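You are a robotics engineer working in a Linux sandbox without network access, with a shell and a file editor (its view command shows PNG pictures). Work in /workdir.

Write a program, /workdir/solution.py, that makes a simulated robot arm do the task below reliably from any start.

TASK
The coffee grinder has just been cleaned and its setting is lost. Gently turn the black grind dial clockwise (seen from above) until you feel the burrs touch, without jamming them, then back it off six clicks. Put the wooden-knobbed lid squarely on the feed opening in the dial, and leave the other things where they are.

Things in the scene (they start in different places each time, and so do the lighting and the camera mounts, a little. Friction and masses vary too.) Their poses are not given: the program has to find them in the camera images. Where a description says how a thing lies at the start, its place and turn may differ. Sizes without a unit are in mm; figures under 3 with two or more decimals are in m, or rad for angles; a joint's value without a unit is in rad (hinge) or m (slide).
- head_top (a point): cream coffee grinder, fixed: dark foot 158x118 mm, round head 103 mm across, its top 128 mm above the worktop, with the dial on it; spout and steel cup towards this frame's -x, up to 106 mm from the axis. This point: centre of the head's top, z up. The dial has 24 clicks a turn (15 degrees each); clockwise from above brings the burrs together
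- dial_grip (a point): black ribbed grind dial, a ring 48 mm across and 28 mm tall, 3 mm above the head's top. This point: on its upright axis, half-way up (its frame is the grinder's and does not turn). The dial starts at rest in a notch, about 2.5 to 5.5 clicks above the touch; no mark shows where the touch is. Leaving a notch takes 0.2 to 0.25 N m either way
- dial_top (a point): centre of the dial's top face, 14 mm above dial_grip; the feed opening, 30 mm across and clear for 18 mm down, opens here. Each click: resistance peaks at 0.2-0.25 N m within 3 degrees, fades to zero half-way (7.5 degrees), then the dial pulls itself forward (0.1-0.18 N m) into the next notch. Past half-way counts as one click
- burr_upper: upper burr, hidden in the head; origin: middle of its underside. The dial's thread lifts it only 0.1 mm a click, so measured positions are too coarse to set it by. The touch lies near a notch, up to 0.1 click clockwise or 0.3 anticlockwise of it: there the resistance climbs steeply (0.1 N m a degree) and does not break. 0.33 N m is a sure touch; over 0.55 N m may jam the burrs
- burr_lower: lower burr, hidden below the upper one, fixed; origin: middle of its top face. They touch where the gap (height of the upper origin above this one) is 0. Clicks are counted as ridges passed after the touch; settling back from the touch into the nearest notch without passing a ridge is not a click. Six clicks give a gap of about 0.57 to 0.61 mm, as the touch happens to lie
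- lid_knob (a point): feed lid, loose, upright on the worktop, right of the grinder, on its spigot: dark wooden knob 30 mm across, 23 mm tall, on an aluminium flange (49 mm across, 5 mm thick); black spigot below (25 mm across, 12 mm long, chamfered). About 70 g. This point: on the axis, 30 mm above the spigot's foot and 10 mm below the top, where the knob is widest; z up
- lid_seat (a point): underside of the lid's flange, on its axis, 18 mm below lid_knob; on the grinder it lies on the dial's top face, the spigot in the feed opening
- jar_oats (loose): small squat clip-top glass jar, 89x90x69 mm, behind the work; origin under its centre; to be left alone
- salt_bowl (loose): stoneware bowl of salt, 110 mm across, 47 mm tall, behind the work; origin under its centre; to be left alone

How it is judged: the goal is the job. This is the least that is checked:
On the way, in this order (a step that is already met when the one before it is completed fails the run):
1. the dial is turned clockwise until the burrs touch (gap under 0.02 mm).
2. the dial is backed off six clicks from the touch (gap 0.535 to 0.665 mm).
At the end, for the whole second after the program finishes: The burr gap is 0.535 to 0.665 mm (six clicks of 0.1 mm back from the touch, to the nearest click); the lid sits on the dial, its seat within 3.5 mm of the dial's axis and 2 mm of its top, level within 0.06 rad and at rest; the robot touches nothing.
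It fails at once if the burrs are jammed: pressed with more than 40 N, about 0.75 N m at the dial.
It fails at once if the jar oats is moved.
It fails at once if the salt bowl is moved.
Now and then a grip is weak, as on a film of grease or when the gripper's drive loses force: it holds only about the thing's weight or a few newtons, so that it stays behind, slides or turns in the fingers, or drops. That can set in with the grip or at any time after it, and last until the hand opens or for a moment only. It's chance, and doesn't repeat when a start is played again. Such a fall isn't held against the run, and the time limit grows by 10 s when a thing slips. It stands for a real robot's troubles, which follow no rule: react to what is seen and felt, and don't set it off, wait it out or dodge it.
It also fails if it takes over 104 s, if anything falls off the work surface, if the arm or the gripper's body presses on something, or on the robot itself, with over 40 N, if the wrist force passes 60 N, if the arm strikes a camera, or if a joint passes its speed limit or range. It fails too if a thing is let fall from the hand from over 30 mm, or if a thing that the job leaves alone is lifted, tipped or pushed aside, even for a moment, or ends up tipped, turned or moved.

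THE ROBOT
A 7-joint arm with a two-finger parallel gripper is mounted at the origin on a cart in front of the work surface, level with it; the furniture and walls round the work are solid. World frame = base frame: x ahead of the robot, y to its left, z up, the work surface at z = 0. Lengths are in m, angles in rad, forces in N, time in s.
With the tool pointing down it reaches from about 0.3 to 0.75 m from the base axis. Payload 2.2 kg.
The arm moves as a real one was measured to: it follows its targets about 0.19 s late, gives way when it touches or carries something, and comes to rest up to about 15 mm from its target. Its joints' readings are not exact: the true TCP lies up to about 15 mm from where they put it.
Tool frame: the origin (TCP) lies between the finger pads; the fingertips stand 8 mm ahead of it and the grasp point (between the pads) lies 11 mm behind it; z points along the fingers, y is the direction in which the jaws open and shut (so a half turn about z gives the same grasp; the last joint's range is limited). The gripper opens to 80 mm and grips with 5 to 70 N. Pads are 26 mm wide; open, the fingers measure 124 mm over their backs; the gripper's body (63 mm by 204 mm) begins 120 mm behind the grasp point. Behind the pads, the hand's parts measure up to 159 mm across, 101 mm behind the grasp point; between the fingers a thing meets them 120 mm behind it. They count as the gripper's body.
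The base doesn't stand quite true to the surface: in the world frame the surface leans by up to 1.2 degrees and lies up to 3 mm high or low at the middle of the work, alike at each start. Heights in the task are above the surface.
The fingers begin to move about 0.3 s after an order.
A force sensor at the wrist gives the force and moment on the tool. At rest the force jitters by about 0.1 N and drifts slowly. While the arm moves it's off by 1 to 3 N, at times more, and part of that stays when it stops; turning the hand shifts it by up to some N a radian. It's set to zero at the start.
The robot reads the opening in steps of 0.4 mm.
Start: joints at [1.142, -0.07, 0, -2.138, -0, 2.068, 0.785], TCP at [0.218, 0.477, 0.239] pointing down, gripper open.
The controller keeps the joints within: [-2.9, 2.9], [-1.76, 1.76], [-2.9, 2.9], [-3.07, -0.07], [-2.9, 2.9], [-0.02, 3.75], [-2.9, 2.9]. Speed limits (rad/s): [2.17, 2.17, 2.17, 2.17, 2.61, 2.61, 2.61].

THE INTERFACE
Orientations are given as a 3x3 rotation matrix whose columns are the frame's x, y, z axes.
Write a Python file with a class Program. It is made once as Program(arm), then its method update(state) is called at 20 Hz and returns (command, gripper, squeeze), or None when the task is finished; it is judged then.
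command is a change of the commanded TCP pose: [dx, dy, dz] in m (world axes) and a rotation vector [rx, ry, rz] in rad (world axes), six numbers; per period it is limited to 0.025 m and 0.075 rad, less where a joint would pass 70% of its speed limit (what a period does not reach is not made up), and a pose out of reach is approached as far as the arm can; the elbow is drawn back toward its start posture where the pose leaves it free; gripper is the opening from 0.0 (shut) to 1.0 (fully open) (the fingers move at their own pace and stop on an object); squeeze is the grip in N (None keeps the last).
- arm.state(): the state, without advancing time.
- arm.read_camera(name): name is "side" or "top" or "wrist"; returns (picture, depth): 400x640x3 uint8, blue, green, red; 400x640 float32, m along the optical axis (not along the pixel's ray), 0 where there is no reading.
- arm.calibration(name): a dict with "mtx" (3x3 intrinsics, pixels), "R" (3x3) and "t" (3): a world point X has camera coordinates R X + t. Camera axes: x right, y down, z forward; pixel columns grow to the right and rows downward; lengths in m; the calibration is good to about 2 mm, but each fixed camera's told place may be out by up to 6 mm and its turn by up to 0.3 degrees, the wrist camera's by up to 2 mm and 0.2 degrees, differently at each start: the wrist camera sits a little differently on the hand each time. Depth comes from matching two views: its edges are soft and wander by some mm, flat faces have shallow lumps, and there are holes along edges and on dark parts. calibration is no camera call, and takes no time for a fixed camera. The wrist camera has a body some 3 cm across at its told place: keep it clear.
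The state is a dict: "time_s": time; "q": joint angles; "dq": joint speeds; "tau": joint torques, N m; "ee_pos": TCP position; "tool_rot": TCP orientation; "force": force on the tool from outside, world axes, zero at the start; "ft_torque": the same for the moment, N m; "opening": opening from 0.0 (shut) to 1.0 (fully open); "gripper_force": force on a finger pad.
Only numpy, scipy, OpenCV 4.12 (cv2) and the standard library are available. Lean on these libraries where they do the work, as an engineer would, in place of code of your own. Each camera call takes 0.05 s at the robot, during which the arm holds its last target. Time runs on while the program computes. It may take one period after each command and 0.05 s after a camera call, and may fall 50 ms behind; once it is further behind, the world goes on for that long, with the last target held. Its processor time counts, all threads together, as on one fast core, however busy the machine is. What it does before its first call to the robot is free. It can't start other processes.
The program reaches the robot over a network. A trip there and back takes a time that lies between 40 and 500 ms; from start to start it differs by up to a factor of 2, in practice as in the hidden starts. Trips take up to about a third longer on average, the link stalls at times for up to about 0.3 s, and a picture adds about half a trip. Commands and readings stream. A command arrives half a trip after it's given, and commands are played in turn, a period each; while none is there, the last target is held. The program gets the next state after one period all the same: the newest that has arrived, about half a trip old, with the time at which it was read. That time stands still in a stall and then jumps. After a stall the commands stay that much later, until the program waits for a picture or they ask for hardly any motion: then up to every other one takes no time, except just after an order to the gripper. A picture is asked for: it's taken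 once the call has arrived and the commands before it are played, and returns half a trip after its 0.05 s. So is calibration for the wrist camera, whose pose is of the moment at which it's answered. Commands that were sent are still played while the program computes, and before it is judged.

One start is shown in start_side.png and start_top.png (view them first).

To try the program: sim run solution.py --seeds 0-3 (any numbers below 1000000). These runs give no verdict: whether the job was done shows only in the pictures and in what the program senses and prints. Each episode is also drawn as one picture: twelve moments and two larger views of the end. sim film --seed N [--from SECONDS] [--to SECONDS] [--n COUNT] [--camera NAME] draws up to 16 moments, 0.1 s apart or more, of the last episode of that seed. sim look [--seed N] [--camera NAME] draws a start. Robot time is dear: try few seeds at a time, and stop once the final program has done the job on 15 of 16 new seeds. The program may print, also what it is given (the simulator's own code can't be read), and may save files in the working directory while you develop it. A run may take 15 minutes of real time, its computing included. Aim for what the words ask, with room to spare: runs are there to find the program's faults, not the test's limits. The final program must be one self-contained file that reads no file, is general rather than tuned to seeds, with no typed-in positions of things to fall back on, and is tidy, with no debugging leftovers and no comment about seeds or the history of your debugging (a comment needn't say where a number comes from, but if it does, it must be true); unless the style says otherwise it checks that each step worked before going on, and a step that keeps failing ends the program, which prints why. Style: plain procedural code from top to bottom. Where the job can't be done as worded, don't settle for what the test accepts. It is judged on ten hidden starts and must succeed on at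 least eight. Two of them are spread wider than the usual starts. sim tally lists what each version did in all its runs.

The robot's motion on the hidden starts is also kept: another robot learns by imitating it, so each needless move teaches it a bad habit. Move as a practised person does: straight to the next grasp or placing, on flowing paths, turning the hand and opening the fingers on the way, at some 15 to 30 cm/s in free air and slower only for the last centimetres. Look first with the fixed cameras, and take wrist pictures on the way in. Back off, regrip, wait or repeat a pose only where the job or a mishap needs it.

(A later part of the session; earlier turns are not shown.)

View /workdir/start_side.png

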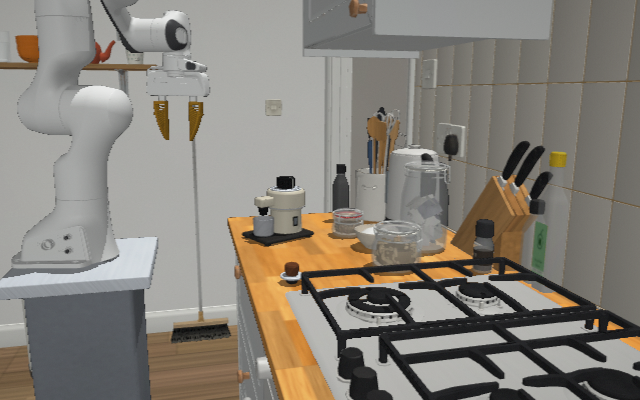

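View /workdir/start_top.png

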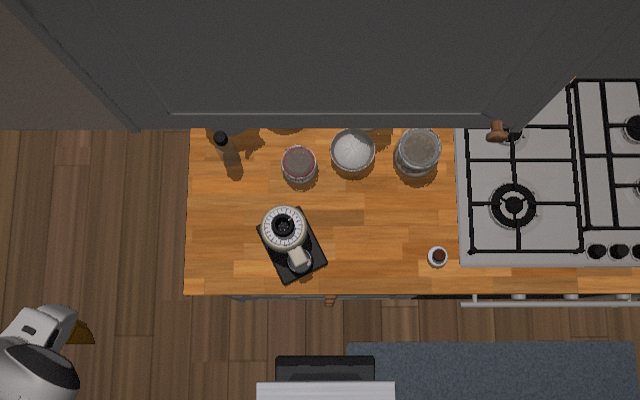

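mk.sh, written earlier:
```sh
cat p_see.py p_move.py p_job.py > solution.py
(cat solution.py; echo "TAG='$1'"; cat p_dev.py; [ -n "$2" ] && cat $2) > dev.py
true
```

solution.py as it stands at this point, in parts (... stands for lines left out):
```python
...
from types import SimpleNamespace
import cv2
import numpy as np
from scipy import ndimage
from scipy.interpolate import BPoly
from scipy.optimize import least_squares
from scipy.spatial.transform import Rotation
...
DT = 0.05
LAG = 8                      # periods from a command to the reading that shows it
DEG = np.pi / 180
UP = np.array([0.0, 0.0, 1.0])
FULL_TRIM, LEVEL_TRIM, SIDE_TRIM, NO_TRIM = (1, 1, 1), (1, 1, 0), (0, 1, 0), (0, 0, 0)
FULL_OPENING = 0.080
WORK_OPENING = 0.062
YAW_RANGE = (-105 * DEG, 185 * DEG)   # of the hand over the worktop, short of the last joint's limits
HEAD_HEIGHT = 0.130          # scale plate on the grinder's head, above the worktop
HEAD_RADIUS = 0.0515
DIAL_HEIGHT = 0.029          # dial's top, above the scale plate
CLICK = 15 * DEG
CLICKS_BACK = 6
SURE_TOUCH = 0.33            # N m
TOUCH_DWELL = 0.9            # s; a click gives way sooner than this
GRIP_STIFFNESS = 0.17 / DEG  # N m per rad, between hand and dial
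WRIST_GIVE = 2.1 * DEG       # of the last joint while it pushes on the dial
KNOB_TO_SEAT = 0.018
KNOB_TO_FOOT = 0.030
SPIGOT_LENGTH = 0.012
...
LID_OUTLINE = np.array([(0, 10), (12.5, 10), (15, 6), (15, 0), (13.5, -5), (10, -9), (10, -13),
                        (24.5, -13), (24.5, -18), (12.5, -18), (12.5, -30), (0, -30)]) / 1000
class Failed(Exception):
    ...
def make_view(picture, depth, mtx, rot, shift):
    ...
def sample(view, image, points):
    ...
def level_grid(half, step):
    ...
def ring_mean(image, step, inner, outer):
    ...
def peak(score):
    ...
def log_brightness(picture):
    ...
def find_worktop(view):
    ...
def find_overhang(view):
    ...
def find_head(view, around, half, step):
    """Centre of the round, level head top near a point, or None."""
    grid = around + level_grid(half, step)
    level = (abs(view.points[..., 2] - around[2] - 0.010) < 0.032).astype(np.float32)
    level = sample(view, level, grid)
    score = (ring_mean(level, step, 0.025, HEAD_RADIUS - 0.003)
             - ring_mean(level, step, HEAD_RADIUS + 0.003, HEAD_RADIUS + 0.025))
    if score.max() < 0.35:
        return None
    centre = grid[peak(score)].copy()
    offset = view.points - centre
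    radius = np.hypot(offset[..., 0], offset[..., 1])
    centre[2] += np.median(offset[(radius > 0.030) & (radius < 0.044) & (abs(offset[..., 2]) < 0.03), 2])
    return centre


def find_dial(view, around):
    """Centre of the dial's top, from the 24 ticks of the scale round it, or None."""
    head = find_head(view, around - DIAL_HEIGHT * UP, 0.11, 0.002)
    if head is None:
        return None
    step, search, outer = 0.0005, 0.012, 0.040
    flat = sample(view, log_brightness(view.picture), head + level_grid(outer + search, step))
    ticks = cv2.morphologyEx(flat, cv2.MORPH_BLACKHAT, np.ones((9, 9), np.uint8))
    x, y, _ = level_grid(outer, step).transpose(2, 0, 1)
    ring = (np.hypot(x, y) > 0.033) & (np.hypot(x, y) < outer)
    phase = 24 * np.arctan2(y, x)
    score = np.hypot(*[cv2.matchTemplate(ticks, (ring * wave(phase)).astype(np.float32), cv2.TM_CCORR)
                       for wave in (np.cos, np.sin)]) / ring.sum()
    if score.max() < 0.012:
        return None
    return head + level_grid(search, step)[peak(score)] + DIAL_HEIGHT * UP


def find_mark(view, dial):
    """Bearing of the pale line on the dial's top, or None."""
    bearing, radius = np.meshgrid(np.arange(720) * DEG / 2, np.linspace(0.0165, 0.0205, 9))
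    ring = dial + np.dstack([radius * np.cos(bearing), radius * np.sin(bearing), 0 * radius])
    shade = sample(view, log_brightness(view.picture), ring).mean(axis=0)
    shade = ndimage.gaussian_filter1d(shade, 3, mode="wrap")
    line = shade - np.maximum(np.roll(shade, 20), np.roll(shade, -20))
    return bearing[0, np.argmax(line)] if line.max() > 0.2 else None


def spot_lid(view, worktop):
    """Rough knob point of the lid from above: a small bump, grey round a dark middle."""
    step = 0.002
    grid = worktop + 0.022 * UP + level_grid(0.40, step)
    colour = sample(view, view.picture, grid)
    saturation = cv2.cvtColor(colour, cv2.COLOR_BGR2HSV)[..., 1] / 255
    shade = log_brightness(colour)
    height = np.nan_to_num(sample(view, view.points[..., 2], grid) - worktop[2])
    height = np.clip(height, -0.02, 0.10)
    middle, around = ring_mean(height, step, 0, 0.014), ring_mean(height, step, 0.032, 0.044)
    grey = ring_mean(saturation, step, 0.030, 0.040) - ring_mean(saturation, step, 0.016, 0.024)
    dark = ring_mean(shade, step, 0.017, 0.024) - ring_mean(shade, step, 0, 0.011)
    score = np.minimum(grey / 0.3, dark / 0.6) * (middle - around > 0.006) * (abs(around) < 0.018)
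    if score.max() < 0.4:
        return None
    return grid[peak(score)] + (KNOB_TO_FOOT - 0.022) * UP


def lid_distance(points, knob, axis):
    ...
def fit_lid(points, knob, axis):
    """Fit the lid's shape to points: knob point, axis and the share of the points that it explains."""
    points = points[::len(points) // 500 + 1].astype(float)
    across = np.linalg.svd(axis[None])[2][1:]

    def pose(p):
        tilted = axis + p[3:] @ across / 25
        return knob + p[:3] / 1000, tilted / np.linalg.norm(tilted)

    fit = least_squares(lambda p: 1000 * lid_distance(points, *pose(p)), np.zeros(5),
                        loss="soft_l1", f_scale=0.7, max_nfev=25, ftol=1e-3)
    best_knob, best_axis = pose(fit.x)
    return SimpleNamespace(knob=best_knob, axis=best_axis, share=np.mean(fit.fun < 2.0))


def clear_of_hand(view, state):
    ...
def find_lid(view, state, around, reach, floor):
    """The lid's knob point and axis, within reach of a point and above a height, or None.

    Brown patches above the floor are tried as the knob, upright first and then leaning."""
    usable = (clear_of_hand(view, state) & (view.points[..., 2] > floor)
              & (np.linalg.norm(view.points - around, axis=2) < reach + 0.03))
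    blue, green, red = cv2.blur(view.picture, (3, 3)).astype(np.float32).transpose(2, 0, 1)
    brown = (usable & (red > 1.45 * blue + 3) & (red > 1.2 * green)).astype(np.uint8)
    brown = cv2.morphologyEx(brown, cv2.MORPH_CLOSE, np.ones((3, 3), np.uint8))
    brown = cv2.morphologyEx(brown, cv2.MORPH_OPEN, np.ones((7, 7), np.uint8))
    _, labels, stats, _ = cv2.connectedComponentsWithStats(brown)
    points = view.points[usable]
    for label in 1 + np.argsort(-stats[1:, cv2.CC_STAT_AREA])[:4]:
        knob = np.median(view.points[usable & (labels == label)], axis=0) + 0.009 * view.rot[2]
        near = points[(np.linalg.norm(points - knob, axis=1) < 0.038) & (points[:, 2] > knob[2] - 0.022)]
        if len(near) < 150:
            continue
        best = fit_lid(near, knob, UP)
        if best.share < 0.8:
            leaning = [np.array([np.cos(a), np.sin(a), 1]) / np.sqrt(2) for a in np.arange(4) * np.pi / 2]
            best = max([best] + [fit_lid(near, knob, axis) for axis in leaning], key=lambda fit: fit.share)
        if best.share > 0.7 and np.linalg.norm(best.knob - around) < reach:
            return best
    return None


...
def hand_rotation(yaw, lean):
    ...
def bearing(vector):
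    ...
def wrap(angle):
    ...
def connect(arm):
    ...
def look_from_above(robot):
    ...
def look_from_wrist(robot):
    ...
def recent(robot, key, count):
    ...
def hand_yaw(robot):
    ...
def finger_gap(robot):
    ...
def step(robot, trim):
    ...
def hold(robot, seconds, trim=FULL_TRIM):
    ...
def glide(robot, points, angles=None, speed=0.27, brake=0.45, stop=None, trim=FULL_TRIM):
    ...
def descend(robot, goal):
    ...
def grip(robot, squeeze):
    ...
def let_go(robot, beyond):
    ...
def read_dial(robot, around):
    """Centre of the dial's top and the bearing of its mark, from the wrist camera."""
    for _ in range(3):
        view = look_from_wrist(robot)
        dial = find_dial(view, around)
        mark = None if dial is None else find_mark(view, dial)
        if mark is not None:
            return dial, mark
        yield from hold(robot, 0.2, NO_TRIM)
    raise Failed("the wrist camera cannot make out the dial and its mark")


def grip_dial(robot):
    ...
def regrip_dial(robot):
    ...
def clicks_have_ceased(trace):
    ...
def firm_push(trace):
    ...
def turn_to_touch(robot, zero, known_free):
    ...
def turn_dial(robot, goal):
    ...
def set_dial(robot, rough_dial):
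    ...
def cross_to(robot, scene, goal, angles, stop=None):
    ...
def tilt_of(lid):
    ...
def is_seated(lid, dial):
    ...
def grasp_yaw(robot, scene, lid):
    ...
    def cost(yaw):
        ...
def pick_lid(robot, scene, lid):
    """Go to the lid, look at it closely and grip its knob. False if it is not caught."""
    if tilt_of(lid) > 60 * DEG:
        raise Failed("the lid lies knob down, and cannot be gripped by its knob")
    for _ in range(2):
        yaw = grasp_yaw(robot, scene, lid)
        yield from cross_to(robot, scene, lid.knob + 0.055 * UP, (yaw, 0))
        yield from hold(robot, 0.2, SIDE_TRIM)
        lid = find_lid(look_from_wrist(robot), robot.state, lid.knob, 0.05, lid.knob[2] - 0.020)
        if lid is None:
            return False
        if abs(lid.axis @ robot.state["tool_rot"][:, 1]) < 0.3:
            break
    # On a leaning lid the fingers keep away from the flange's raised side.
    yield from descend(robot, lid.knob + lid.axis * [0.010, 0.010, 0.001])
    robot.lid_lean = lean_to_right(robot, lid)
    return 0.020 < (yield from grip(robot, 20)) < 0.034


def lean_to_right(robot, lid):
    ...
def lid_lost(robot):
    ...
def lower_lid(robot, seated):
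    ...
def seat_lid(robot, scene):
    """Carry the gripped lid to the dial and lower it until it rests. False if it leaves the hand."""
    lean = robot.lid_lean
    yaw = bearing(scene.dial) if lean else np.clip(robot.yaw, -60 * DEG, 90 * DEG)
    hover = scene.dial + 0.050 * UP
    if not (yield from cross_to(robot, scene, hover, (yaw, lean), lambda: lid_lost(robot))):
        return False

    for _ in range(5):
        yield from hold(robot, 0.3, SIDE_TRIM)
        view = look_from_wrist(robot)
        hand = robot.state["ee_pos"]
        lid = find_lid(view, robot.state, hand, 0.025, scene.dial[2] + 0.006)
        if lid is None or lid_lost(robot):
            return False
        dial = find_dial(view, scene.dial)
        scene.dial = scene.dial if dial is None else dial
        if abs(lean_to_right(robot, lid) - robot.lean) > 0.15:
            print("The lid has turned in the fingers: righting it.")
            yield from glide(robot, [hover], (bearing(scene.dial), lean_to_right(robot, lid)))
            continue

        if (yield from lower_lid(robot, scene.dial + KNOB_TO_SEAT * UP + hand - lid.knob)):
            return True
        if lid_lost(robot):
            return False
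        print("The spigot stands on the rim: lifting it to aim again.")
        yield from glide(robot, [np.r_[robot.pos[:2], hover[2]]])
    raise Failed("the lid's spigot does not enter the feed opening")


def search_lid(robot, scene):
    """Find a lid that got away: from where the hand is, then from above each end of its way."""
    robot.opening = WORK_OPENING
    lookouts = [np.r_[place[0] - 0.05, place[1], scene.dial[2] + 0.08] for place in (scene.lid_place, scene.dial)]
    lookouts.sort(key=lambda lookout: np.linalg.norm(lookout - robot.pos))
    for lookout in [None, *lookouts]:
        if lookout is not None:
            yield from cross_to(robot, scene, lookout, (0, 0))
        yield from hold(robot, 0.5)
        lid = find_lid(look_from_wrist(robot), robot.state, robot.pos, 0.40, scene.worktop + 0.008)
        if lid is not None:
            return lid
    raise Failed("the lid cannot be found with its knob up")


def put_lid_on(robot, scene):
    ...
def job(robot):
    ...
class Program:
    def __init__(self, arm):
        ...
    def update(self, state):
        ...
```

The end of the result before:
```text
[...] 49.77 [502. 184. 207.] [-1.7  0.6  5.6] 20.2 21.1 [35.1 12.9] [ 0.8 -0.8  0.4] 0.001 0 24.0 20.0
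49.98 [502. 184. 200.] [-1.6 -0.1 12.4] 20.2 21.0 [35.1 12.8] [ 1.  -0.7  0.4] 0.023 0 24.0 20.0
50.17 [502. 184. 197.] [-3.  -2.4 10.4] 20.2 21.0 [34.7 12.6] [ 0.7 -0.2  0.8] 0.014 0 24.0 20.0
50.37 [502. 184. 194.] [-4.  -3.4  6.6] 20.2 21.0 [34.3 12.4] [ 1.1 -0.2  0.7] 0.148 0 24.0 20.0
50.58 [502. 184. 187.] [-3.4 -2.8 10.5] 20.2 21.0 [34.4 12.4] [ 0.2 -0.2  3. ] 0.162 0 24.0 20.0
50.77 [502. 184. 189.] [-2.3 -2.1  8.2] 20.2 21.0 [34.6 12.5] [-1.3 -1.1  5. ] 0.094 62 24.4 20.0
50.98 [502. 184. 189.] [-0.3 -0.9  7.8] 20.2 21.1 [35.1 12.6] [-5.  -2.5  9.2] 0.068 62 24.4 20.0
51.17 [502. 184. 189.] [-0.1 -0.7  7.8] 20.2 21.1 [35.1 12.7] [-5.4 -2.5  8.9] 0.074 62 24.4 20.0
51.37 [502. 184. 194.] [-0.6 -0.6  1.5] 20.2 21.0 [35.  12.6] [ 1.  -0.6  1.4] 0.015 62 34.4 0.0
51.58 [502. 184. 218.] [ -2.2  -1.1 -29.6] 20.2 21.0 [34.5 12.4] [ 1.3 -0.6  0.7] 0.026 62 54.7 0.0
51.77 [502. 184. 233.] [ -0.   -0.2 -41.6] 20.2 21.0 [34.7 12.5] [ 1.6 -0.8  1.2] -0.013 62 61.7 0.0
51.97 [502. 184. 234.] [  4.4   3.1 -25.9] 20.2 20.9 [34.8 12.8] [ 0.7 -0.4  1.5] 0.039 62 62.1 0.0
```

```bash
cd /workdir; python3 - <<'E'
s=open('p_see.py').read()
s=s.replace('''    """Fit the lid's shape to points: knob point, axis and the share of the points that it explains."""''','''    """Fit the lid's shape to points: its knob point and axis, and the shares of the points that lie
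    on it and on its flange."""''')
s=s.replace('''    return SimpleNamespace(knob=best_knob, axis=best_axis, share=np.mean(fit.fun < 2.0))''','''    on_lid = fit.fun < 2.0
    outside_knob = np.linalg.norm(np.cross(points - best_knob, best_axis), axis=1) > 0.018
    return SimpleNamespace(knob=best_knob, axis=best_axis, share=on_lid.mean(),
                           flange_share=np.mean(on_lid & outside_knob))''')
s=s.replace('''        if best.share > 0.7 and np.linalg.norm(best.knob - around) < reach:''','''        compact = np.percentile(np.linalg.norm(view.points[usable & (labels == label)] - best.knob, axis=1), 90) < 0.022
        if best.share > 0.7 and best.flange_share > 0.04 and compact and np.linalg.norm(best.knob - around) < reach:''')
s=s.replace('''        knob = np.median(view.points[usable & (labels == label)], axis=0) + 0.009 * view.rot[2]
''','''        patch = view.points[usable & (labels == label)]
        knob = np.median(patch, axis=0) + 0.009 * view.rot[2]
''').replace('''        compact = np.percentile(np.linalg.norm(view.points[usable & (labels == label)] - best.knob, axis=1), 90) < 0.022
        if best.share > 0.7 and best.flange_share > 0.04 and compact and np.linalg.norm(best.knob - around) < reach:''','''        brown_is_knob = np.mean(np.linalg.norm(patch - best.knob, axis=1) < 0.021) > 0.6
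        in_reach = np.linalg.norm(best.knob - around) < reach
        if best.share > 0.7 and best.flange_share > 0.03 and brown_is_knob and in_reach:''')
open('p_see.py','w').write(s)
s=open('p_lid.py').read()
s=s.replace('''        lid = find_lid(look_from_wrist(robot), robot.state, robot.pos, 0.40, scene.worktop + 0.008)
''','''        view = look_from_wrist(robot)
        view.points[view.points[..., 0] > scene.overhang] = np.nan
        lid = find_lid(view, robot.state, robot.pos, 0.35, scene.worktop + 0.008)
''')
s=s.replace('''cannot be gripped by its knob")
''','''cannot be gripped by its knob")
    if lid.knob[0] > scene.overhang - 0.035:
        raise Failed("the lid lies too far under the overhang for the wrist")
''')
open('p_lid.py','w').write(s)
E
sh mk.sh r4
cat > t10.py <<'E'
import pickle,glob,sys,time,numpy as np
src=open('solution.py').read()
src=src.replace("    if score.max() < 0.35:","    REC['head'].append(score.max())\n    if score.max() < 0.35:").replace("    if score.max() < 0.012:","    REC['tick'].append(score.max());REC['tickoff'].append(np.abs(level_grid(search, step)[peak(score)]).max()*1000)\n    if score.max() < 0.012:")
src=src.replace("    return bearing[0, np.argmax(line)]","    REC['mark'].append(line.max());REC['mark2'].append(np.roll(line,-np.argmax(line))[20:-20].max())\n    return bearing[0, np.argmax(line)]")
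src=src.replace("    if score.max() < 0.4:","    REC['spot'].append(score.max());REC['bump'].append((middle-around)[peak(score)]*1000);REC['around'].append(around[peak(score)]*1000);REC['spot2'].append(score[np.linalg.norm(grid-grid[peak(score)],axis=2)>.04].max())\n    if score.max() < 0.4:")
from collections import defaultdict;REC=defaultdict(list);exec(src)
np.set_printoptions(suppress=True,linewidth=220,precision=3)
seen=set()
for f in sys.argv[1:]:
    V,L=pickle.load(open(f,'rb'));v=make_view(*V[0][0]);w=find_worktop(v);h=find_head(v,w+.13*UP,.4,.004);l=spot_lid(v,w);REC['over'].append(find_overhang(v))
    REC['hx'].append(h[0]);REC['hy'].append(h[1]);REC['lx'].append(l[0]);REC['ly'].append(l[1])
    n=0
    for a,st in V[1:]:
        v=make_view(*a);near=np.linalg.norm((st['ee_pos']-h)[:2])<.05
        if near: d=find_dial(v,h+.03*UP)
        if near and (n==0 or st['ee_pos'][2]<.165): find_mark(v,d);n+=1;continue
        q=find_lid(v,st,st['ee_pos'],.1,d[2]+.002 if near else l[2]-.012)
        if q is None: print(f,'no lid',st['time_s'],st['ee_pos'])
        else: REC['share'].append(q.share);REC['flange'].append(q.flange_share)
for k,x in REC.items(): x=np.sort(x);print(k,len(x),x[:5],np.median(x).round(3),x[-5:])
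E
OMP_NUM_THREADS=1 python3 t10.py data/r[123]* data/x[34]*
```

```text
data/r3_56645.pkl no lid 20.15 [ 0.462 -0.047  0.091]
data/x4_54204.pkl no lid 35.875 [0.499 0.117 0.242]
Traceback (most recent call last):
  File "/workdir/t10.py", line 17, in <module>
    q=find_lid(v,st,st['ee_pos'],.1,d[2]+.002 if near else l[2]-.012)
                                    ~^^^
TypeError: 'NoneType' object is not subscriptable
```

```bash
cd /workdir; sed -i 's/if near: d=find_dial(v,h+.03\*UP)/if near and (n==0 or st["ee_pos"][2]<.235): d=find_dial(v,h+.03*UP)/' t10.py; OMP_NUM_THREADS=1 python3 t10.py data/r[123]* data/x3* data/x4_55613.pkl
cat > t11.py <<'E'
from solution import *
import pickle
V,L=pickle.load(open('data/r3_56645.pkl','rb'));v=make_view(*V[0][0]);w=find_worktop(v);l=spot_lid(v,w);print(l)
for a,st in V[1:]:
  if abs(st['time_s']-20.15)<.01:
    v=make_view(*a)
    for fl in (.008,.012,.016,.02): print(find_lid(v,st,st['ee_pos'],.1,fl))
E
python3 t11.py
```

```text
data/r3_56645.pkl no lid 20.15 [ 0.462 -0.047  0.091]
data/x4_55613.pkl no lid 36.9333 [0.507 0.071 0.227]
head 106 [0.555 0.567 0.577 0.583 0.586] 0.767 [0.907 0.912 0.913 0.919 0.928]
spot 17 [1.389 1.538 1.621 1.621 1.63 ] 1.699 [1.853 1.883 1.883 2.018 2.018]
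bump 17 [25.566 28.795 29.735 29.735 29.866] 30.412 [31.53  31.835 31.962 31.962 35.26 ]
around 17 [-3.087 -3.087 -1.686 -1.686 -1.128] -0.125 [0.307 1.2   1.287 1.287 1.598]
spot2 17 [0.51  0.569 0.593 0.593 0.604] 0.663 [0.706 0.706 0.729 0.735 0.735]
over 17 [0.584 0.584 0.586 0.586 0.586] 0.59 [0.592 0.592 0.594 0.594 0.594]
hx 17 [0.461 0.461 0.476 0.476 0.481] 0.494 [0.497 0.497 0.498 0.498 0.505]
hy 17 [0.045 0.045 0.067 0.077 0.109] 0.136 [0.152 0.161 0.161 0.23  0.23 ]
lx 17 [0.383 0.433 0.433 0.436 0.436] 0.46 [0.49  0.499 0.509 0.537 0.537]
ly 17 [-0.281 -0.266 -0.266 -0.219 -0.219] -0.175 [-0.097 -0.097 -0.084 -0.084 -0.041]
tick 89 [0.029 0.029 0.029 0.029 0.029] 0.041 [0.06  0.06  0.062 0.063 0.064]
tickoff 89 [1. 1. 1. 1. 1.] 3.5 [5.5 5.5 6.  6.  7. ]
mark 48 [0.865 1.104 1.111 1.138 1.184] 1.662 [1.901 2.004 2.086 2.09  2.102]
mark2 48 [0.008 0.009 0.009 0.016 0.017] 0.049 [0.154 0.205 0.208 0.237 0.453]
share 57 [0.857 0.876 0.883 0.889 0.89 ] 0.926 [0.956 0.958 0.958 0.965 0.966]
flange 57 [0.182 0.184 0.205 0.209 0.215] 0.274 [0.325 0.333 0.352 0.36  0.39 ]
[ 0.44509778 -0.0409106   0.03728396]
namespace(knob=array([ 0.45633735, -0.05316571,  0.03532926]), axis=array([0.002043  , 0.01045386, 0.99994327]), share=np.float64(0.9002320185614849), flange_share=np.float64(0.3433874709976798))
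namespace(knob=array([ 0.45629718, -0.05295551,  0.03527501]), axis=array([-0.00121644,  0.00527155,  0.99998537]), share=np.float64(0.9232558139534883), flange_share=np.float64(0.34651162790697676))
namespace(knob=array([ 0.45615624, -0.05285044,  0.03526892]), axis=array([-0.0071758 , -0.00920062,  0.99993193]), share=np.float64(0.9449760765550239), flange_share=np.float64(0.35167464114832536))
namespace(knob=array([ 0.45633592, -0.05304547,  0.03527509]), axis=array([-1.81085113e-03,  4.89917282e-04,  9.99998240e-01]), share=np.float64(0.9344262295081968), flange_share=np.float64(0.2848360655737705))
```

```bash
cd /workdir; sed -i 's/if score.max() < 0.4:/if score.max() < 0.8:/; s/line.max() > 0.2 /line.max() > 0.5 /' p_see.py; sed -i 's/lid.knob\[2\] - 0.020)/lid.knob[2] - 0.022)/' p_lid.py; sh mk.sh r4; cat solution.py | sed -n 1,330p
```

```bash
cd /workdir; sed -n '331,$p' solution.py
```

```text
"""Set a coffee grinder to six clicks above the burr touch and put its feed lid on."""
from types import SimpleNamespace

import cv2
import numpy as np
from scipy import ndimage
from scipy.interpolate import BPoly
from scipy.optimize import least_squares
from scipy.spatial.transform import Rotation

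cv2.setNumThreads(1)

DT = 0.05
LAG = 8                      # periods from a command to the reading that shows it
DEG = np.pi / 180
UP = np.array([0.0, 0.0, 1.0])
FULL_TRIM, LEVEL_TRIM, SIDE_TRIM, NO_TRIM = (1, 1, 1), (1, 1, 0), (0, 1, 0), (0, 0, 0)
FULL_OPENING = 0.080
WORK_OPENING = 0.062
YAW_RANGE = (-105 * DEG, 185 * DEG)   # of the hand over the worktop, short of the last joint's limits

HEAD_HEIGHT = 0.130          # scale plate on the grinder's head, above the worktop
HEAD_RADIUS = 0.0515
DIAL_HEIGHT = 0.029          # dial's top, above the scale plate
CLICK = 15 * DEG
CLICKS_BACK = 6
SURE_TOUCH = 0.33            # N m
TOUCH_DWELL = 0.9            # s; a click gives way sooner than this
GRIP_STIFFNESS = 0.17 / DEG  # N m per rad, between hand and dial
WRIST_GIVE = 2.1 * DEG       # of the last joint while it pushes on the dial

KNOB_TO_SEAT = 0.018
KNOB_TO_FOOT = 0.030
SPIGOT_LENGTH = 0.012
# Outline of the lid as (radius, height above the knob point).
LID_OUTLINE = np.array([(0, 10), (12.5, 10), (15, 6), (15, 0), (13.5, -5), (10, -9), (10, -13),
                        (24.5, -13), (24.5, -18), (12.5, -18), (12.5, -30), (0, -30)]) / 1000


class Failed(Exception):
    """A step that cannot be completed; the message says why."""


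# ---------------------------------------------------------------- seeing

def make_view(picture, depth, mtx, rot, shift):
    """A picture with its camera pose and the world point of each pixel (NaN without depth)."""
    rows, cols = np.indices(depth.shape, dtype=np.float32)
    z = np.where(depth > 0, depth, np.float32("nan"))
    local = np.dstack([(cols - mtx[0, 2]) / mtx[0, 0] * z, (rows - mtx[1, 2]) / mtx[1, 1] * z, z])
    points = ((local - shift) @ rot).astype(np.float32)
    return SimpleNamespace(picture=picture, points=points, mtx=mtx, rot=rot, shift=shift)


def sample(view, image, points):
    """Values of an image of this view at a 2-D array of world points."""
    pixels = ((points @ view.rot.T + view.shift) @ view.mtx.T).astype(np.float32)
    return cv2.remap(image, pixels[..., 0] / pixels[..., 2], pixels[..., 1] / pixels[..., 2],
                     cv2.INTER_LINEAR)


def level_grid(half, step):
    """Square grid of offsets in a level plane."""
    line = np.arange(-round(half / step), round(half / step) + 1) * step
    x, y = np.meshgrid(line, line)
    return np.dstack([x, y, np.zeros_like(x)])


def ring_mean(image, step, inner, outer):
    """Mean of a level image over a ring round each of its cells."""
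    radius = np.linalg.norm(level_grid(outer, step), axis=2)
    kernel = ((radius >= inner) & (radius <= outer)).astype(np.float32)
    return cv2.filter2D(image.astype(np.float32), -1, kernel / kernel.sum())


def peak(score):
    return np.unravel_index(np.argmax(score), score.shape)


def log_brightness(picture):
    return np.log(picture.mean(axis=2, dtype=np.float32) + 10)


def find_worktop(view):
    """Middle of the worktop's part that is in reach."""
    points = view.points[::3, ::3].reshape(-1, 3)
    reach = np.hypot(points[:, 0], points[:, 1])
    points = points[(abs(points[:, 2]) < 0.02) & (points[:, 0] > 0.3) & (reach < 0.75)]
    if len(points) < 200:
        raise Failed("the worktop is not in view")
    return np.median(points, axis=0)


def find_overhang(view):
    """How far ahead the furniture above the worktop begins."""
    x, y, z = view.points.transpose(2, 0, 1)
    overhead = x[(x > 0.35) & (abs(y) < 0.3) & (z > 0.45) & (z < 0.7)]
    return np.percentile(overhead, 5) if len(overhead) > 100 else np.inf


def find_head(view, around, half, step):
    """Centre of the round, level head top near a point, or None."""
    grid = around + level_grid(half, step)
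    level = (abs(view.points[..., 2] - around[2] - 0.010) < 0.032).astype(np.float32)
    level = sample(view, level, grid)
    score = (ring_mean(level, step, 0.025, HEAD_RADIUS - 0.003)
             - ring_mean(level, step, HEAD_RADIUS + 0.003, HEAD_RADIUS + 0.025))
    if score.max() < 0.35:
        return None
    centre = grid[peak(score)].copy()
    offset = view.points - centre
    radius = np.hypot(offset[..., 0], offset[..., 1])
    centre[2] += np.median(offset[(radius > 0.030) & (radius < 0.044) & (abs(offset[..., 2]) < 0.03), 2])
    return centre


def find_dial(view, around):
    """Centre of the dial's top, from the 24 ticks of the scale round it, or None."""
    head = find_head(view, around - DIAL_HEIGHT * UP, 0.11, 0.002)
    if head is None:
        return None
    step, search, outer = 0.0005, 0.012, 0.040
    flat = sample(view, log_brightness(view.picture), head + level_grid(outer + search, step))
    ticks = cv2.morphologyEx(flat, cv2.MORPH_BLACKHAT, np.ones((9, 9), np.uint8))
    x, y, _ = level_grid(outer, step).transpose(2, 0, 1)
    ring = (np.hypot(x, y) > 0.033) & (np.hypot(x, y) < outer)
    phase = 24 * np.arctan2(y, x)
    score = np.hypot(*[cv2.matchTemplate(ticks, (ring * wave(phase)).astype(np.float32), cv2.TM_CCORR)
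                       for wave in (np.cos, np.sin)]) / ring.sum()
    if score.max() < 0.012:
        return None
    return head + level_grid(search, step)[peak(score)] + DIAL_HEIGHT * UP


def find_mark(view, dial):
    """Bearing of the pale line on the dial's top, or None."""
    bearing, radius = np.meshgrid(np.arange(720) * DEG / 2, np.linspace(0.0165, 0.0205, 9))
    ring = dial + np.dstack([radius * np.cos(bearing), radius * np.sin(bearing), 0 * radius])
    shade = sample(view, log_brightness(view.picture), ring).mean(axis=0)
    shade = ndimage.gaussian_filter1d(shade, 3, mode="wrap")
    line = shade - np.maximum(np.roll(shade, 20), np.roll(shade, -20))
    return bearing[0, np.argmax(line)] if line.max() > 0.5 else None


def spot_lid(view, worktop):
    """Rough knob point of the lid from above: a small bump, grey round a dark middle."""
    step = 0.002
    grid = worktop + 0.022 * UP + level_grid(0.40, step)
    colour = sample(view, view.picture, grid)
    saturation = cv2.cvtColor(colour, cv2.COLOR_BGR2HSV)[..., 1] / 255
    shade = log_brightness(colour)
    height = np.nan_to_num(sample(view, view.points[..., 2], grid) - worktop[2])
    height = np.clip(height, -0.02, 0.10)
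    middle, around = ring_mean(height, step, 0, 0.014), ring_mean(height, step, 0.032, 0.044)
    grey = ring_mean(saturation, step, 0.030, 0.040) - ring_mean(saturation, step, 0.016, 0.024)
    dark = ring_mean(shade, step, 0.017, 0.024) - ring_mean(shade, step, 0, 0.011)
    score = np.minimum(grey / 0.3, dark / 0.6) * (middle - around > 0.006) * (abs(around) < 0.018)
    if score.max() < 0.8:
        return None
    return grid[peak(score)] + (KNOB_TO_FOOT - 0.022) * UP


def lid_distance(points, knob, axis):
    """Distance of each point from the surface of a lid in this pose."""
    offset = points - knob
    height = offset @ axis
    flat = np.column_stack([np.linalg.norm(offset - np.outer(height, axis), axis=1), height])
    start, edge = LID_OUTLINE[:-1], np.diff(LID_OUTLINE, axis=0)
    relative = flat[:, None] - start
    along = np.clip((relative * edge).sum(axis=2) / (edge * edge).sum(axis=1), 0, 1)
    return np.linalg.norm(relative - along[..., None] * edge, axis=2).min(axis=1)


def fit_lid(points, knob, axis):
    """Fit the lid's shape to points: its knob point and axis, and the shares of the points that lie
    on it and on its flange."""
    points = points[::len(points) // 500 + 1].astype(float)
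    across = np.linalg.svd(axis[None])[2][1:]

    def pose(p):
        tilted = axis + p[3:] @ across / 25
        return knob + p[:3] / 1000, tilted / np.linalg.norm(tilted)

    fit = least_squares(lambda p: 1000 * lid_distance(points, *pose(p)), np.zeros(5),
                        loss="soft_l1", f_scale=0.7, max_nfev=25, ftol=1e-3)
    best_knob, best_axis = pose(fit.x)
    on_lid = fit.fun < 2.0
    outside_knob = np.linalg.norm(np.cross(points - best_knob, best_axis), axis=1) > 0.018
    return SimpleNamespace(knob=best_knob, axis=best_axis, share=on_lid.mean(),
                           flange_share=np.mean(on_lid & outside_knob))


def clear_of_hand(view, state):
    """Mask of the wrist view's pixels that have a depth and are not on the fingers."""
    x, y, z = ((view.points - state["ee_pos"]) @ state["tool_rot"]).transpose(2, 0, 1)
    fingers = (abs(x) < 0.018) & (abs(y) > state["opening"] * FULL_OPENING / 2 - 0.003) & (z < 0.012)
    return ~fingers & (z > -0.020)


def find_lid(view, state, around, reach, floor):
    """The lid's knob point and axis, within reach of a point and above a height, or None.

    Brown patches above the floor are tried as the knob, upright first and then leaning."""
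    usable = (clear_of_hand(view, state) & (view.points[..., 2] > floor)
              & (np.linalg.norm(view.points - around, axis=2) < reach + 0.03))
    blue, green, red = cv2.blur(view.picture, (3, 3)).astype(np.float32).transpose(2, 0, 1)
    brown = (usable & (red > 1.45 * blue + 3) & (red > 1.2 * green)).astype(np.uint8)
    brown = cv2.morphologyEx(brown, cv2.MORPH_CLOSE, np.ones((3, 3), np.uint8))
    brown = cv2.morphologyEx(brown, cv2.MORPH_OPEN, np.ones((7, 7), np.uint8))
    _, labels, stats, _ = cv2.connectedComponentsWithStats(brown)
    points = view.points[usable]
    for label in 1 + np.argsort(-stats[1:, cv2.CC_STAT_AREA])[:4]:
        patch = view.points[usable & (labels == label)]
        knob = np.median(patch, axis=0) + 0.009 * view.rot[2]
        near = points[(np.linalg.norm(points - knob, axis=1) < 0.038) & (points[:, 2] > knob[2] - 0.022)]
        if len(near) < 150:
            continue
        best = fit_lid(near, knob, UP)
        if best.share < 0.8:
            leaning = [np.array([np.cos(a), np.sin(a), 1]) / np.sqrt(2) for a in np.arange(4) * np.pi / 2]
            best = max([best] + [fit_lid(near, knob, axis) for axis in leaning], key=lambda fit: fit.share)
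        brown_is_knob = np.mean(np.linalg.norm(patch - best.knob, axis=1) < 0.021) > 0.6
        in_reach = np.linalg.norm(best.knob - around) < reach
        if best.share > 0.7 and best.flange_share > 0.03 and brown_is_knob and in_reach:
            return best
    return None


# ---------------------------------------------------------------- moving

def hand_rotation(yaw, lean):
    """The hand pointing down, turned by yaw, its wrist leaning away from the camera's side."""
    return Rotation.from_euler("ZY", [yaw, -lean]).as_matrix() @ np.diag([1.0, -1.0, -1.0])


def bearing(vector):
    return np.arctan2(vector[1], vector[0])


def wrap(angle):
    return (angle + np.pi) % (2 * np.pi) - np.pi


def connect(arm):
    """What the program keeps about the robot: its readings, its aim and the wrist camera's mount."""
    camera = arm.calibration("wrist")
    state = arm.state()
    pos, rot = state["ee_pos"].copy(), state["tool_rot"].copy()
    return SimpleNamespace(
        arm=arm, state=state, states=[state] * 3,
        pos=pos, yaw=bearing(rot[:, 0]), lean=0.0, opening=FULL_OPENING, squeeze=20.0,
        aims=[pos] * (LAG + 4), error=np.zeros(3), trim=np.zeros(3), sent_pos=pos, sent_rot=rot,
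        mtx=camera["mtx"], mount_rot=camera["R"] @ rot, mount_shift=camera["R"] @ pos + camera["t"])


def look_from_above(robot):
    camera = robot.arm.calibration("top")
    return make_view(*robot.arm.read_camera("top"), camera["mtx"], camera["R"], camera["t"])


def look_from_wrist(robot):
    picture, depth = robot.arm.read_camera("wrist")
    robot.state = robot.arm.state()
    robot.aims = [robot.pos] * len(robot.aims)
    rot = robot.mount_rot @ robot.state["tool_rot"].T
    return make_view(picture, depth, robot.mtx, rot, robot.mount_shift - rot @ robot.state["ee_pos"])


def recent(robot, key, count):
    """Mean of the last few readings."""
    return np.mean([state[key] for state in robot.states[-count:]], axis=0)


def hand_yaw(robot):
    return bearing(robot.state["tool_rot"][:, 0])


def finger_gap(robot):
    return robot.state["opening"] * FULL_OPENING


def step(robot, trim):
    """Send the present aim for one period.

    Joint friction leaves the arm short of its aim. Along the given axes a PI loop trims that away
    where aim and hand are both slow; a long move changes the friction, so it lets the trim fade."""
    robot.aims = robot.aims[1:] + [robot.pos]
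    travel = robot.pos - robot.aims[0]
    now, before = robot.states[-1], robot.states[-3]
    if now["time_s"] > robot.states[-2]["time_s"]:
        speed = (now["ee_pos"] - before["ee_pos"]) / (now["time_s"] - before["time_s"])
        error = np.clip(robot.aims[-1 - LAG] - now["ee_pos"], -0.006, 0.006)
        error /= 1 + (travel / 0.012) ** 2 + (speed / 0.020) ** 2
        change = 0.3 * (error - robot.error) * trim
        robot.error = robot.error + change
        robot.trim = np.clip(robot.trim + 1.6 * DT * error * trim + 0.5 * change, -0.015, 0.015)
    if np.linalg.norm(travel) > 0.09:
        robot.trim = 0.85 * robot.trim
    pos, rot = robot.pos + robot.trim, hand_rotation(robot.yaw, robot.lean)
    command = np.r_[pos - robot.sent_pos, Rotation.from_matrix(rot @ robot.sent_rot.T).as_rotvec()]
    robot.sent_pos, robot.sent_rot = pos, rot
    yield command


def hold(robot, seconds, trim=FULL_TRIM):
    for _ in range(round(seconds / DT)):
        yield from step(robot, trim)


def glide(robot, points, angles=None, speed=0.27, brake=0.45, stop=None, trim=FULL_TRIM):
    """Follow the Bezier curve from the present aim by these points, turning to (yaw, lean) on the way.

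    Returns False if stop() cut it short."""
    start = np.array([robot.yaw, robot.lean])
    turn = np.zeros(2) if angles is None else np.array(angles) - start
    curve = BPoly(np.array([robot.pos, *points])[:, None], [0, 1])(np.linspace(0, 1, 100))
    along = np.r_[0, np.cumsum(np.linalg.norm(np.diff(curve, axis=0), axis=1))]
    length = max(along[-1], np.hypot(0.33 * turn[0], 0.6 * turn[1]), 1e-4)
    done, pace = 0.0, 0.0
    while done < length:
        pace = min(pace + 0.6 * DT, speed, np.sqrt(2 * brake * (length - done)) - brake * DT / 2)
        pace = max(pace, 0.008)
        done = min(done + pace * DT, length)
        share = done / length
        robot.pos = np.array([np.interp(share * along[-1], along, axis) for axis in curve.T])
        robot.yaw, robot.lean = start + turn * share * share * (3 - 2 * share)
        yield from step(robot, trim)
        if stop is not None and stop():
            return False
    return True
```

```text


def descend(robot, goal):
    """Come down on a grasp, lining up above it first."""
    free = recent(robot, "force", 3)
    above = np.r_[goal[:2], robot.pos[2] - 0.005]
    if not (yield from glide(robot, [above, above, goal], speed=0.15, brake=0.18,
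                             stop=lambda: np.linalg.norm(robot.state["force"] - free) > 12)):
        yield from glide(robot, [robot.state["ee_pos"] + 0.03 * UP])
        raise Failed("the fingers met something on the way down to a grasp")


def grip(robot, squeeze):
    """Close the fingers and return the gap that they stopped at."""
    start = finger_gap(robot)
    robot.opening, robot.squeeze = 0.0, squeeze
    yield from hold(robot, 0.5)
    for _ in range(50):
        yield from step(robot, NO_TRIM)
        now, before = robot.states[-1], robot.states[-4]
        still = now["time_s"] - before["time_s"] > 0.12 and before["opening"] == now["opening"]
        if now["gripper_force"] > 0.7 * squeeze or (still and finger_gap(robot) < start - 0.004):
            break
    return finger_gap(robot)


def let_go(robot, beyond):
    """Open the fingers and wait until their gap has passed a width."""
    robot.opening = WORK_OPENING
    for _ in range(50):
        if finger_gap(robot) > beyond:
            return
        yield from step(robot, NO_TRIM)
    raise Failed("the fingers do not open")


# ---------------------------------------------------------------- the dial

def read_dial(robot, around):
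    """Centre of the dial's top and the bearing of its mark, from the wrist camera."""
    for _ in range(3):
        view = look_from_wrist(robot)
        dial = find_dial(view, around)
        mark = None if dial is None else find_mark(view, dial)
        if mark is not None:
            return dial, mark
        yield from hold(robot, 0.2, NO_TRIM)
    raise Failed("the wrist camera cannot make out the dial and its mark")


def grip_dial(robot):
    """Close on the dial; returns the moment that the sensor read just before, without a load."""
    for _ in range(3):
        first = len(robot.states)
        gap = yield from grip(robot, 25)
        if 0.040 < gap < 0.052:
            return np.median([state["ft_torque"][2] for state in robot.states[first:first + 10]])
        yield from let_go(robot, 0.058)
    raise Failed("the fingers do not close on the dial")


def regrip_dial(robot):
    """After a slip: open, swing the hand back if it needs room to turn, and grip afresh."""
    yield from let_go(robot, 0.056)
    yield from glide(robot, [robot.pos], (np.clip(robot.yaw, -25 * DEG, 60 * DEG), 0))
    return (yield from grip_dial(robot))


def clicks_have_ceased(trace):
    """Whether the last one and a half clicks of a (yaw, moment) trace are flat: the grip slips."""
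    yaw, moment = np.array(trace).T
    last = abs(yaw - yaw[-1]) < 1.5 * CLICK
    return not last.all() and np.ptp(moment[last]) < 0.14


def firm_push(trace):
    """A moment somewhat above that of the clicks felt so far in a clockwise (yaw, moment) trace."""
    yaw, moment = np.array(trace).T
    if yaw[0] - yaw[-1] < 1.1 * CLICK:
        return 0.48
    return np.clip(moment[yaw - yaw[-1] > 0.6 * CLICK].max() + 0.06, 0.43, 0.50)


def turn_to_touch(robot, zero, known_free):
    """Turn clockwise until the resistance stands up to a firm push. False if the grip slips.

    A stiff click can resist more than SURE_TOUCH too, but only for a moment. The aim leads the
    hand by no more than builds up the push, so late readings cannot lead to a jam; from there on
    it only creeps. The first known_free radians cannot hold the touch."""
    trace, last_easy = [], robot.state["time_s"]
    for _ in range(round(30 / DT)):
        now, hand = robot.state["time_s"], hand_yaw(robot)
        moment = recent(robot, "ft_torque", 2)[2] - zero
        trace.append((hand, moment))
        push, turned = firm_push(trace), trace[0][0] - hand
        if moment < SURE_TOUCH:
            last_easy = now
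        stands = now - last_easy > TOUCH_DWELL and moment > push - 0.01
        if turned >= known_free and (stands or moment > 0.54):
            print(f"Touch felt at {moment:.2f} N m.")
            return True
        if clicks_have_ceased(trace):
            return False
        if turned > 8 * CLICK or moment > 0.62:
            break
        lead = WRIST_GIVE + (push - (robot.state["ft_torque"][2] - zero)) / GRIP_STIFFNESS
        robot.yaw -= np.clip((robot.yaw - hand + lead) / (2 * DT), 0.5 * DEG, 13 * DEG) * DT
        yield from step(robot, NO_TRIM)
    yield from let_go(robot, 0.050)
    raise Failed("the dial does not turn and stop as described, so the touch was not found")


def turn_dial(robot, goal):
    """Turn the hand to a yaw, through the clicks; stops early if the grip slips."""
    pace, trace = 0.0, []
    while abs(goal - robot.yaw) > 1e-6:
        trace.append((hand_yaw(robot), robot.state["ft_torque"][2]))
        if clicks_have_ceased(trace):
            return
        pace = min(pace + 90 * DEG * DT, 25 * DEG, np.sqrt(2 * 50 * DEG * abs(goal - robot.yaw)))
        robot.yaw += np.clip(goal - robot.yaw, -pace * DT, pace * DT)
        yield from step(robot, NO_TRIM)


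def set_dial(robot, rough_dial):
    """Find the touch and back off from it. Returns the centre of the dial's top, with the hand open."""
    robot.opening = 0.070
    yield from glide(robot, [rough_dial + 0.055 * UP], (20 * DEG, 0), trim=SIDE_TRIM)
    yield from hold(robot, 0.2, SIDE_TRIM)
    dial, first_mark = yield from read_dial(robot, rough_dial)
    yield from descend(robot, dial - 0.015 * UP)
    zero = yield from grip_dial(robot)
    hand_to_mark = first_mark - hand_yaw(robot)

    for slips in range(5):
        if (yield from turn_to_touch(robot, zero, 0 if slips else 1.5 * CLICK)):
            break
        print("The grip slipped on the way to the touch: gripping again.")
        zero = yield from regrip_dial(robot)
    else:
        raise Failed("the grip keeps slipping on the dial")

    # Ease off the burrs and see by the mark which notch the touch lies at.
    for robot.yaw in np.linspace(robot.yaw, hand_yaw(robot) + 4.5 * DEG, 4)[1:]:
        yield from step(robot, NO_TRIM)
    yield from hold(robot, 0.15, NO_TRIM)
    _, mark = yield from read_dial(robot, dial)
    # The hand's own angle is finer than the mark's, so it is used if nothing has slipped.
    if not slips and abs(wrap(hand_yaw(robot) + hand_to_mark - mark)) < 4.5 * DEG:
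        mark = hand_yaw(robot) + hand_to_mark
    clicks_in = wrap(first_mark - mark) / CLICK
    print(f"The burrs touch {clicks_in:.1f} clicks from where the dial stood.")
    if not 1.5 < clicks_in < 6.5:
        yield from let_go(robot, 0.050)
        raise Failed("the resistance is not where the touch can be")
    goal_mark = first_mark + (CLICKS_BACK - round(clicks_in)) * CLICK

    for _ in range(5):
        to_go = wrap(goal_mark - mark)
        yield from turn_dial(robot, hand_yaw(robot) + to_go + np.sign(to_go) * 1.2 * DEG)
        yield from hold(robot, 0.1, NO_TRIM)
        robot.opening = WORK_OPENING
        yield from hold(robot, 0.3, NO_TRIM)
        _, mark = yield from read_dial(robot, dial)
        off = wrap(mark - goal_mark) / CLICK
        if abs(off) < 0.33:
            print(f"The mark shows the dial backed off by {CLICKS_BACK + off:.1f} clicks.")
            yield from let_go(robot, 0.048)
            return dial
        print(f"The dial is {off:+.1f} clicks off: gripping again.")
        yield from regrip_dial(robot)
    raise Failed("the dial cannot be brought to its setting")


# ---------------------------------------------------------------- the lid

def cross_to(robot, scene, goal, angles, stop=None):
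    """Sweep up, across and down on the goal: over the grinder if it is near, and short of the overhang."""
    way = np.linspace(robot.pos, goal, 20)
    height = way[:, 2].max()
    if np.linalg.norm((way - scene.dial)[:, :2], axis=1).min() < 0.15:
        height = max(height, scene.dial[2] + 0.06, goal[2] + 0.04)
    back = max(scene.dial[0], scene.overhang - 0.09)
    up, over = [np.array([min(end[0], back), end[1], height]) for end in (robot.pos, goal)]
    return (yield from glide(robot, [up, 0.9 * up + 0.1 * over, over, goal], angles, stop=stop, trim=SIDE_TRIM))


def tilt_of(lid):
    return np.arccos(lid.axis[2])


def is_seated(lid, dial):
    offset = lid.knob - KNOB_TO_SEAT * lid.axis - dial
    return np.hypot(*offset[:2]) < 0.005 and abs(offset[2]) < 0.002 and tilt_of(lid) < 0.06


def grasp_yaw(robot, scene, lid):
    """The yaw that keeps the hand clear of other things; a leaning lid must lean to the camera's side."""
    if tilt_of(lid) > 0.25:
        wish = wrap(bearing(lid.axis) - np.mean(YAW_RANGE)) + np.mean(YAW_RANGE)
        yaws = np.clip(wish + np.arange(-15, 16, 5) * DEG, *YAW_RANGE)
    else:
        wish = np.clip(robot.yaw, -30 * DEG, 30 * DEG)
        yaws = wish + np.arange(-70, 91, 10) * DEG
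    offset = scene.obstacles - lid.knob
    offset = offset[(offset[:, 2] > -0.010) & (np.hypot(offset[:, 0], offset[:, 1]) < 0.13)]

    def cost(yaw):
        x, y, z = (offset @ hand_rotation(yaw, 0)).T
        fingers = (abs(x) < 0.028) & (abs(y) < 0.070)
        body = (abs(x) < 0.047) & (abs(y) < 0.117) & (z < -0.095)
        return np.count_nonzero(fingers | body) + 5 * abs(yaw - wish)

    return min(yaws, key=cost)


def pick_lid(robot, scene, lid):
    """Go to the lid, look at it closely and grip its knob. False if it is not caught."""
    if tilt_of(lid) > 60 * DEG:
        raise Failed("the lid lies knob down, and cannot be gripped by its knob")
    if lid.knob[0] > scene.overhang - 0.035:
        raise Failed("the lid lies too far under the overhang for the wrist")
    for _ in range(2):
        yaw = grasp_yaw(robot, scene, lid)
        yield from cross_to(robot, scene, lid.knob + 0.055 * UP, (yaw, 0))
        yield from hold(robot, 0.2, SIDE_TRIM)
        lid = find_lid(look_from_wrist(robot), robot.state, lid.knob, 0.05, lid.knob[2] - 0.022)
        if lid is None:
            return False
        if abs(lid.axis @ robot.state["tool_rot"][:, 1]) < 0.3:
            break
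    # On a leaning lid the fingers keep away from the flange's raised side.
    yield from descend(robot, lid.knob + lid.axis * [0.010, 0.010, 0.001])
    robot.lid_lean = lean_to_right(robot, lid)
    return 0.020 < (yield from grip(robot, 20)) < 0.034


def lean_to_right(robot, lid):
    """The hand's lean that would stand the lid upright, were it held as it is now."""
    forward, _, down = lid.axis @ robot.state["tool_rot"]
    lean = np.arctan2(forward, -down)
    return min(lean, 55 * DEG) if lean > 0.2 else 0.0


def lid_lost(robot):
    return finger_gap(robot) < 0.016


def lower_lid(robot, seated):
    """Lower the hand to where the lid is seated. False if it does not get there.

    Near the rim it slows down until it is lined up, and it bears only lightly on what it meets."""
    free = recent(robot, "force", 4)[2]
    start = robot.state["ee_pos"][2]
    for _ in range(round(5 / DT)):
        offset = robot.state["ee_pos"] - seated
        load = recent(robot, "force", 2)[2] - free
        if lid_lost(robot):
            return False
        if offset[2] < (0.005 if load > 3 else 0.0015):
            robot.pos = np.r_[robot.pos[:2], max(robot.pos[2], seated[2] - 0.004)]
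            return True
        at_rim = robot.pos[2] - seated[2] < SPIGOT_LENGTH + 0.003 and offset[2] > SPIGOT_LENGTH - 0.004
        pace = 0.008 if at_rim and np.hypot(*offset[:2]) > 0.002 else 0.035
        sink = max(pace * (1 - max(load - 1, 0) / 2.5), -0.008) * DT
        across = np.clip(seated[:2] - robot.pos[:2], -0.002, 0.002)
        robot.pos = np.r_[robot.pos[:2] + across, max(robot.pos[2] - sink, seated[2] - 0.010)]
        yield from step(robot, LEVEL_TRIM if start - robot.state["ee_pos"][2] > 0.004 else SIDE_TRIM)
    return False


def seat_lid(robot, scene):
    """Carry the gripped lid to the dial and lower it until it rests. False if it leaves the hand."""
    lean = robot.lid_lean
    yaw = bearing(scene.dial) if lean else np.clip(robot.yaw, -60 * DEG, 90 * DEG)
    hover = scene.dial + 0.050 * UP
    if not (yield from cross_to(robot, scene, hover, (yaw, lean), lambda: lid_lost(robot))):
        return False

    for _ in range(5):
        yield from hold(robot, 0.3, SIDE_TRIM)
        view = look_from_wrist(robot)
        hand = robot.state["ee_pos"]
        lid = find_lid(view, robot.state, hand, 0.025, scene.dial[2] + 0.006)
        if lid is None or lid_lost(robot):
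            return False
        dial = find_dial(view, scene.dial)
        scene.dial = scene.dial if dial is None else dial
        if abs(lean_to_right(robot, lid) - robot.lean) > 0.15:
            print("The lid has turned in the fingers: righting it.")
            yield from glide(robot, [hover], (bearing(scene.dial), lean_to_right(robot, lid)))
            continue

        if (yield from lower_lid(robot, scene.dial + KNOB_TO_SEAT * UP + hand - lid.knob)):
            return True
        if lid_lost(robot):
            return False
        print("The spigot stands on the rim: lifting it to aim again.")
        yield from glide(robot, [np.r_[robot.pos[:2], hover[2]]])
    raise Failed("the lid's spigot does not enter the feed opening")


def search_lid(robot, scene):
    """Find a lid that got away: from where the hand is, then from above each end of its way."""
    robot.opening = WORK_OPENING
    lookouts = [np.r_[place[0] - 0.05, place[1], scene.dial[2] + 0.08] for place in (scene.lid_place, scene.dial)]
    lookouts.sort(key=lambda lookout: np.linalg.norm(lookout - robot.pos))
    for lookout in [None, *lookouts]:
        if lookout is not None:
            yield from cross_to(robot, scene, lookout, (0, 0))
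        yield from hold(robot, 0.5)
        view = look_from_wrist(robot)
        view.points[view.points[..., 0] > scene.overhang] = np.nan
        lid = find_lid(view, robot.state, robot.pos, 0.35, scene.worktop + 0.008)
        if lid is not None:
            return lid
    raise Failed("the lid cannot be found with its knob up")


def put_lid_on(robot, scene):
    lid = SimpleNamespace(knob=scene.lid_place, axis=UP)
    for _ in range(5):
        if not (yield from pick_lid(robot, scene, lid)):
            print("The lid was not caught: looking for it.")
            yield from let_go(robot, 0.040)
            lid = None
        elif not (yield from seat_lid(robot, scene)):
            print("The lid slipped from the fingers: looking for it.")
            lid = None
        else:
            yield from let_go(robot, 0.030)
            yield from glide(robot, [robot.pos + 0.045 * UP], trim=NO_TRIM)
            yield from hold(robot, 0.2, NO_TRIM)
            view = look_from_wrist(robot)
            dial = find_dial(view, scene.dial)
            scene.dial = scene.dial if dial is None else dial
            lid = find_lid(view, robot.state, scene.dial, 0.06, scene.dial[2] + 0.002)
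        if lid is None:
            lid = yield from search_lid(robot, scene)
        if is_seated(lid, scene.dial):
            print("The lid sits on the dial.")
            return
    raise Failed("the lid could not be seated")


# ---------------------------------------------------------------- the job

def job(robot):
    for _ in range(3):
        view = look_from_above(robot)
        worktop = find_worktop(view)
        head = find_head(view, worktop + HEAD_HEIGHT * UP, 0.4, 0.004)
        lid = spot_lid(view, worktop)
        if head is not None and lid is not None:
            break
    else:
        raise Failed("the top camera does not show both the grinder and the lid")

    dial = yield from set_dial(robot, head + DIAL_HEIGHT * UP)

    # The dial, seen by both cameras, ties the top camera's picture to the arm's own readings.
    shift = dial - DIAL_HEIGHT * UP - head
    points = view.points[view.points[..., 2] > worktop[2] + 0.015]
    obstacles = points[np.linalg.norm(points - lid, axis=1) > 0.04] + shift
    scene = SimpleNamespace(dial=dial, lid_place=lid + shift, obstacles=obstacles,
                            worktop=dial[2] - DIAL_HEIGHT - HEAD_HEIGHT, overhang=find_overhang(view) + shift[0])
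    yield from put_lid_on(robot, scene)


class Program:
    def __init__(self, arm):
        self.robot = connect(arm)
        self.steps = job(self.robot)

    def update(self, state):
        robot = self.robot
        robot.state = state
        robot.states.append(state)
        try:
            command = next(self.steps)
        except StopIteration:
            return None
        except Failed as reason:
            print("Stopped:", reason)
            return None
        return command, robot.opening / FULL_OPENING, robot.squeeze
```

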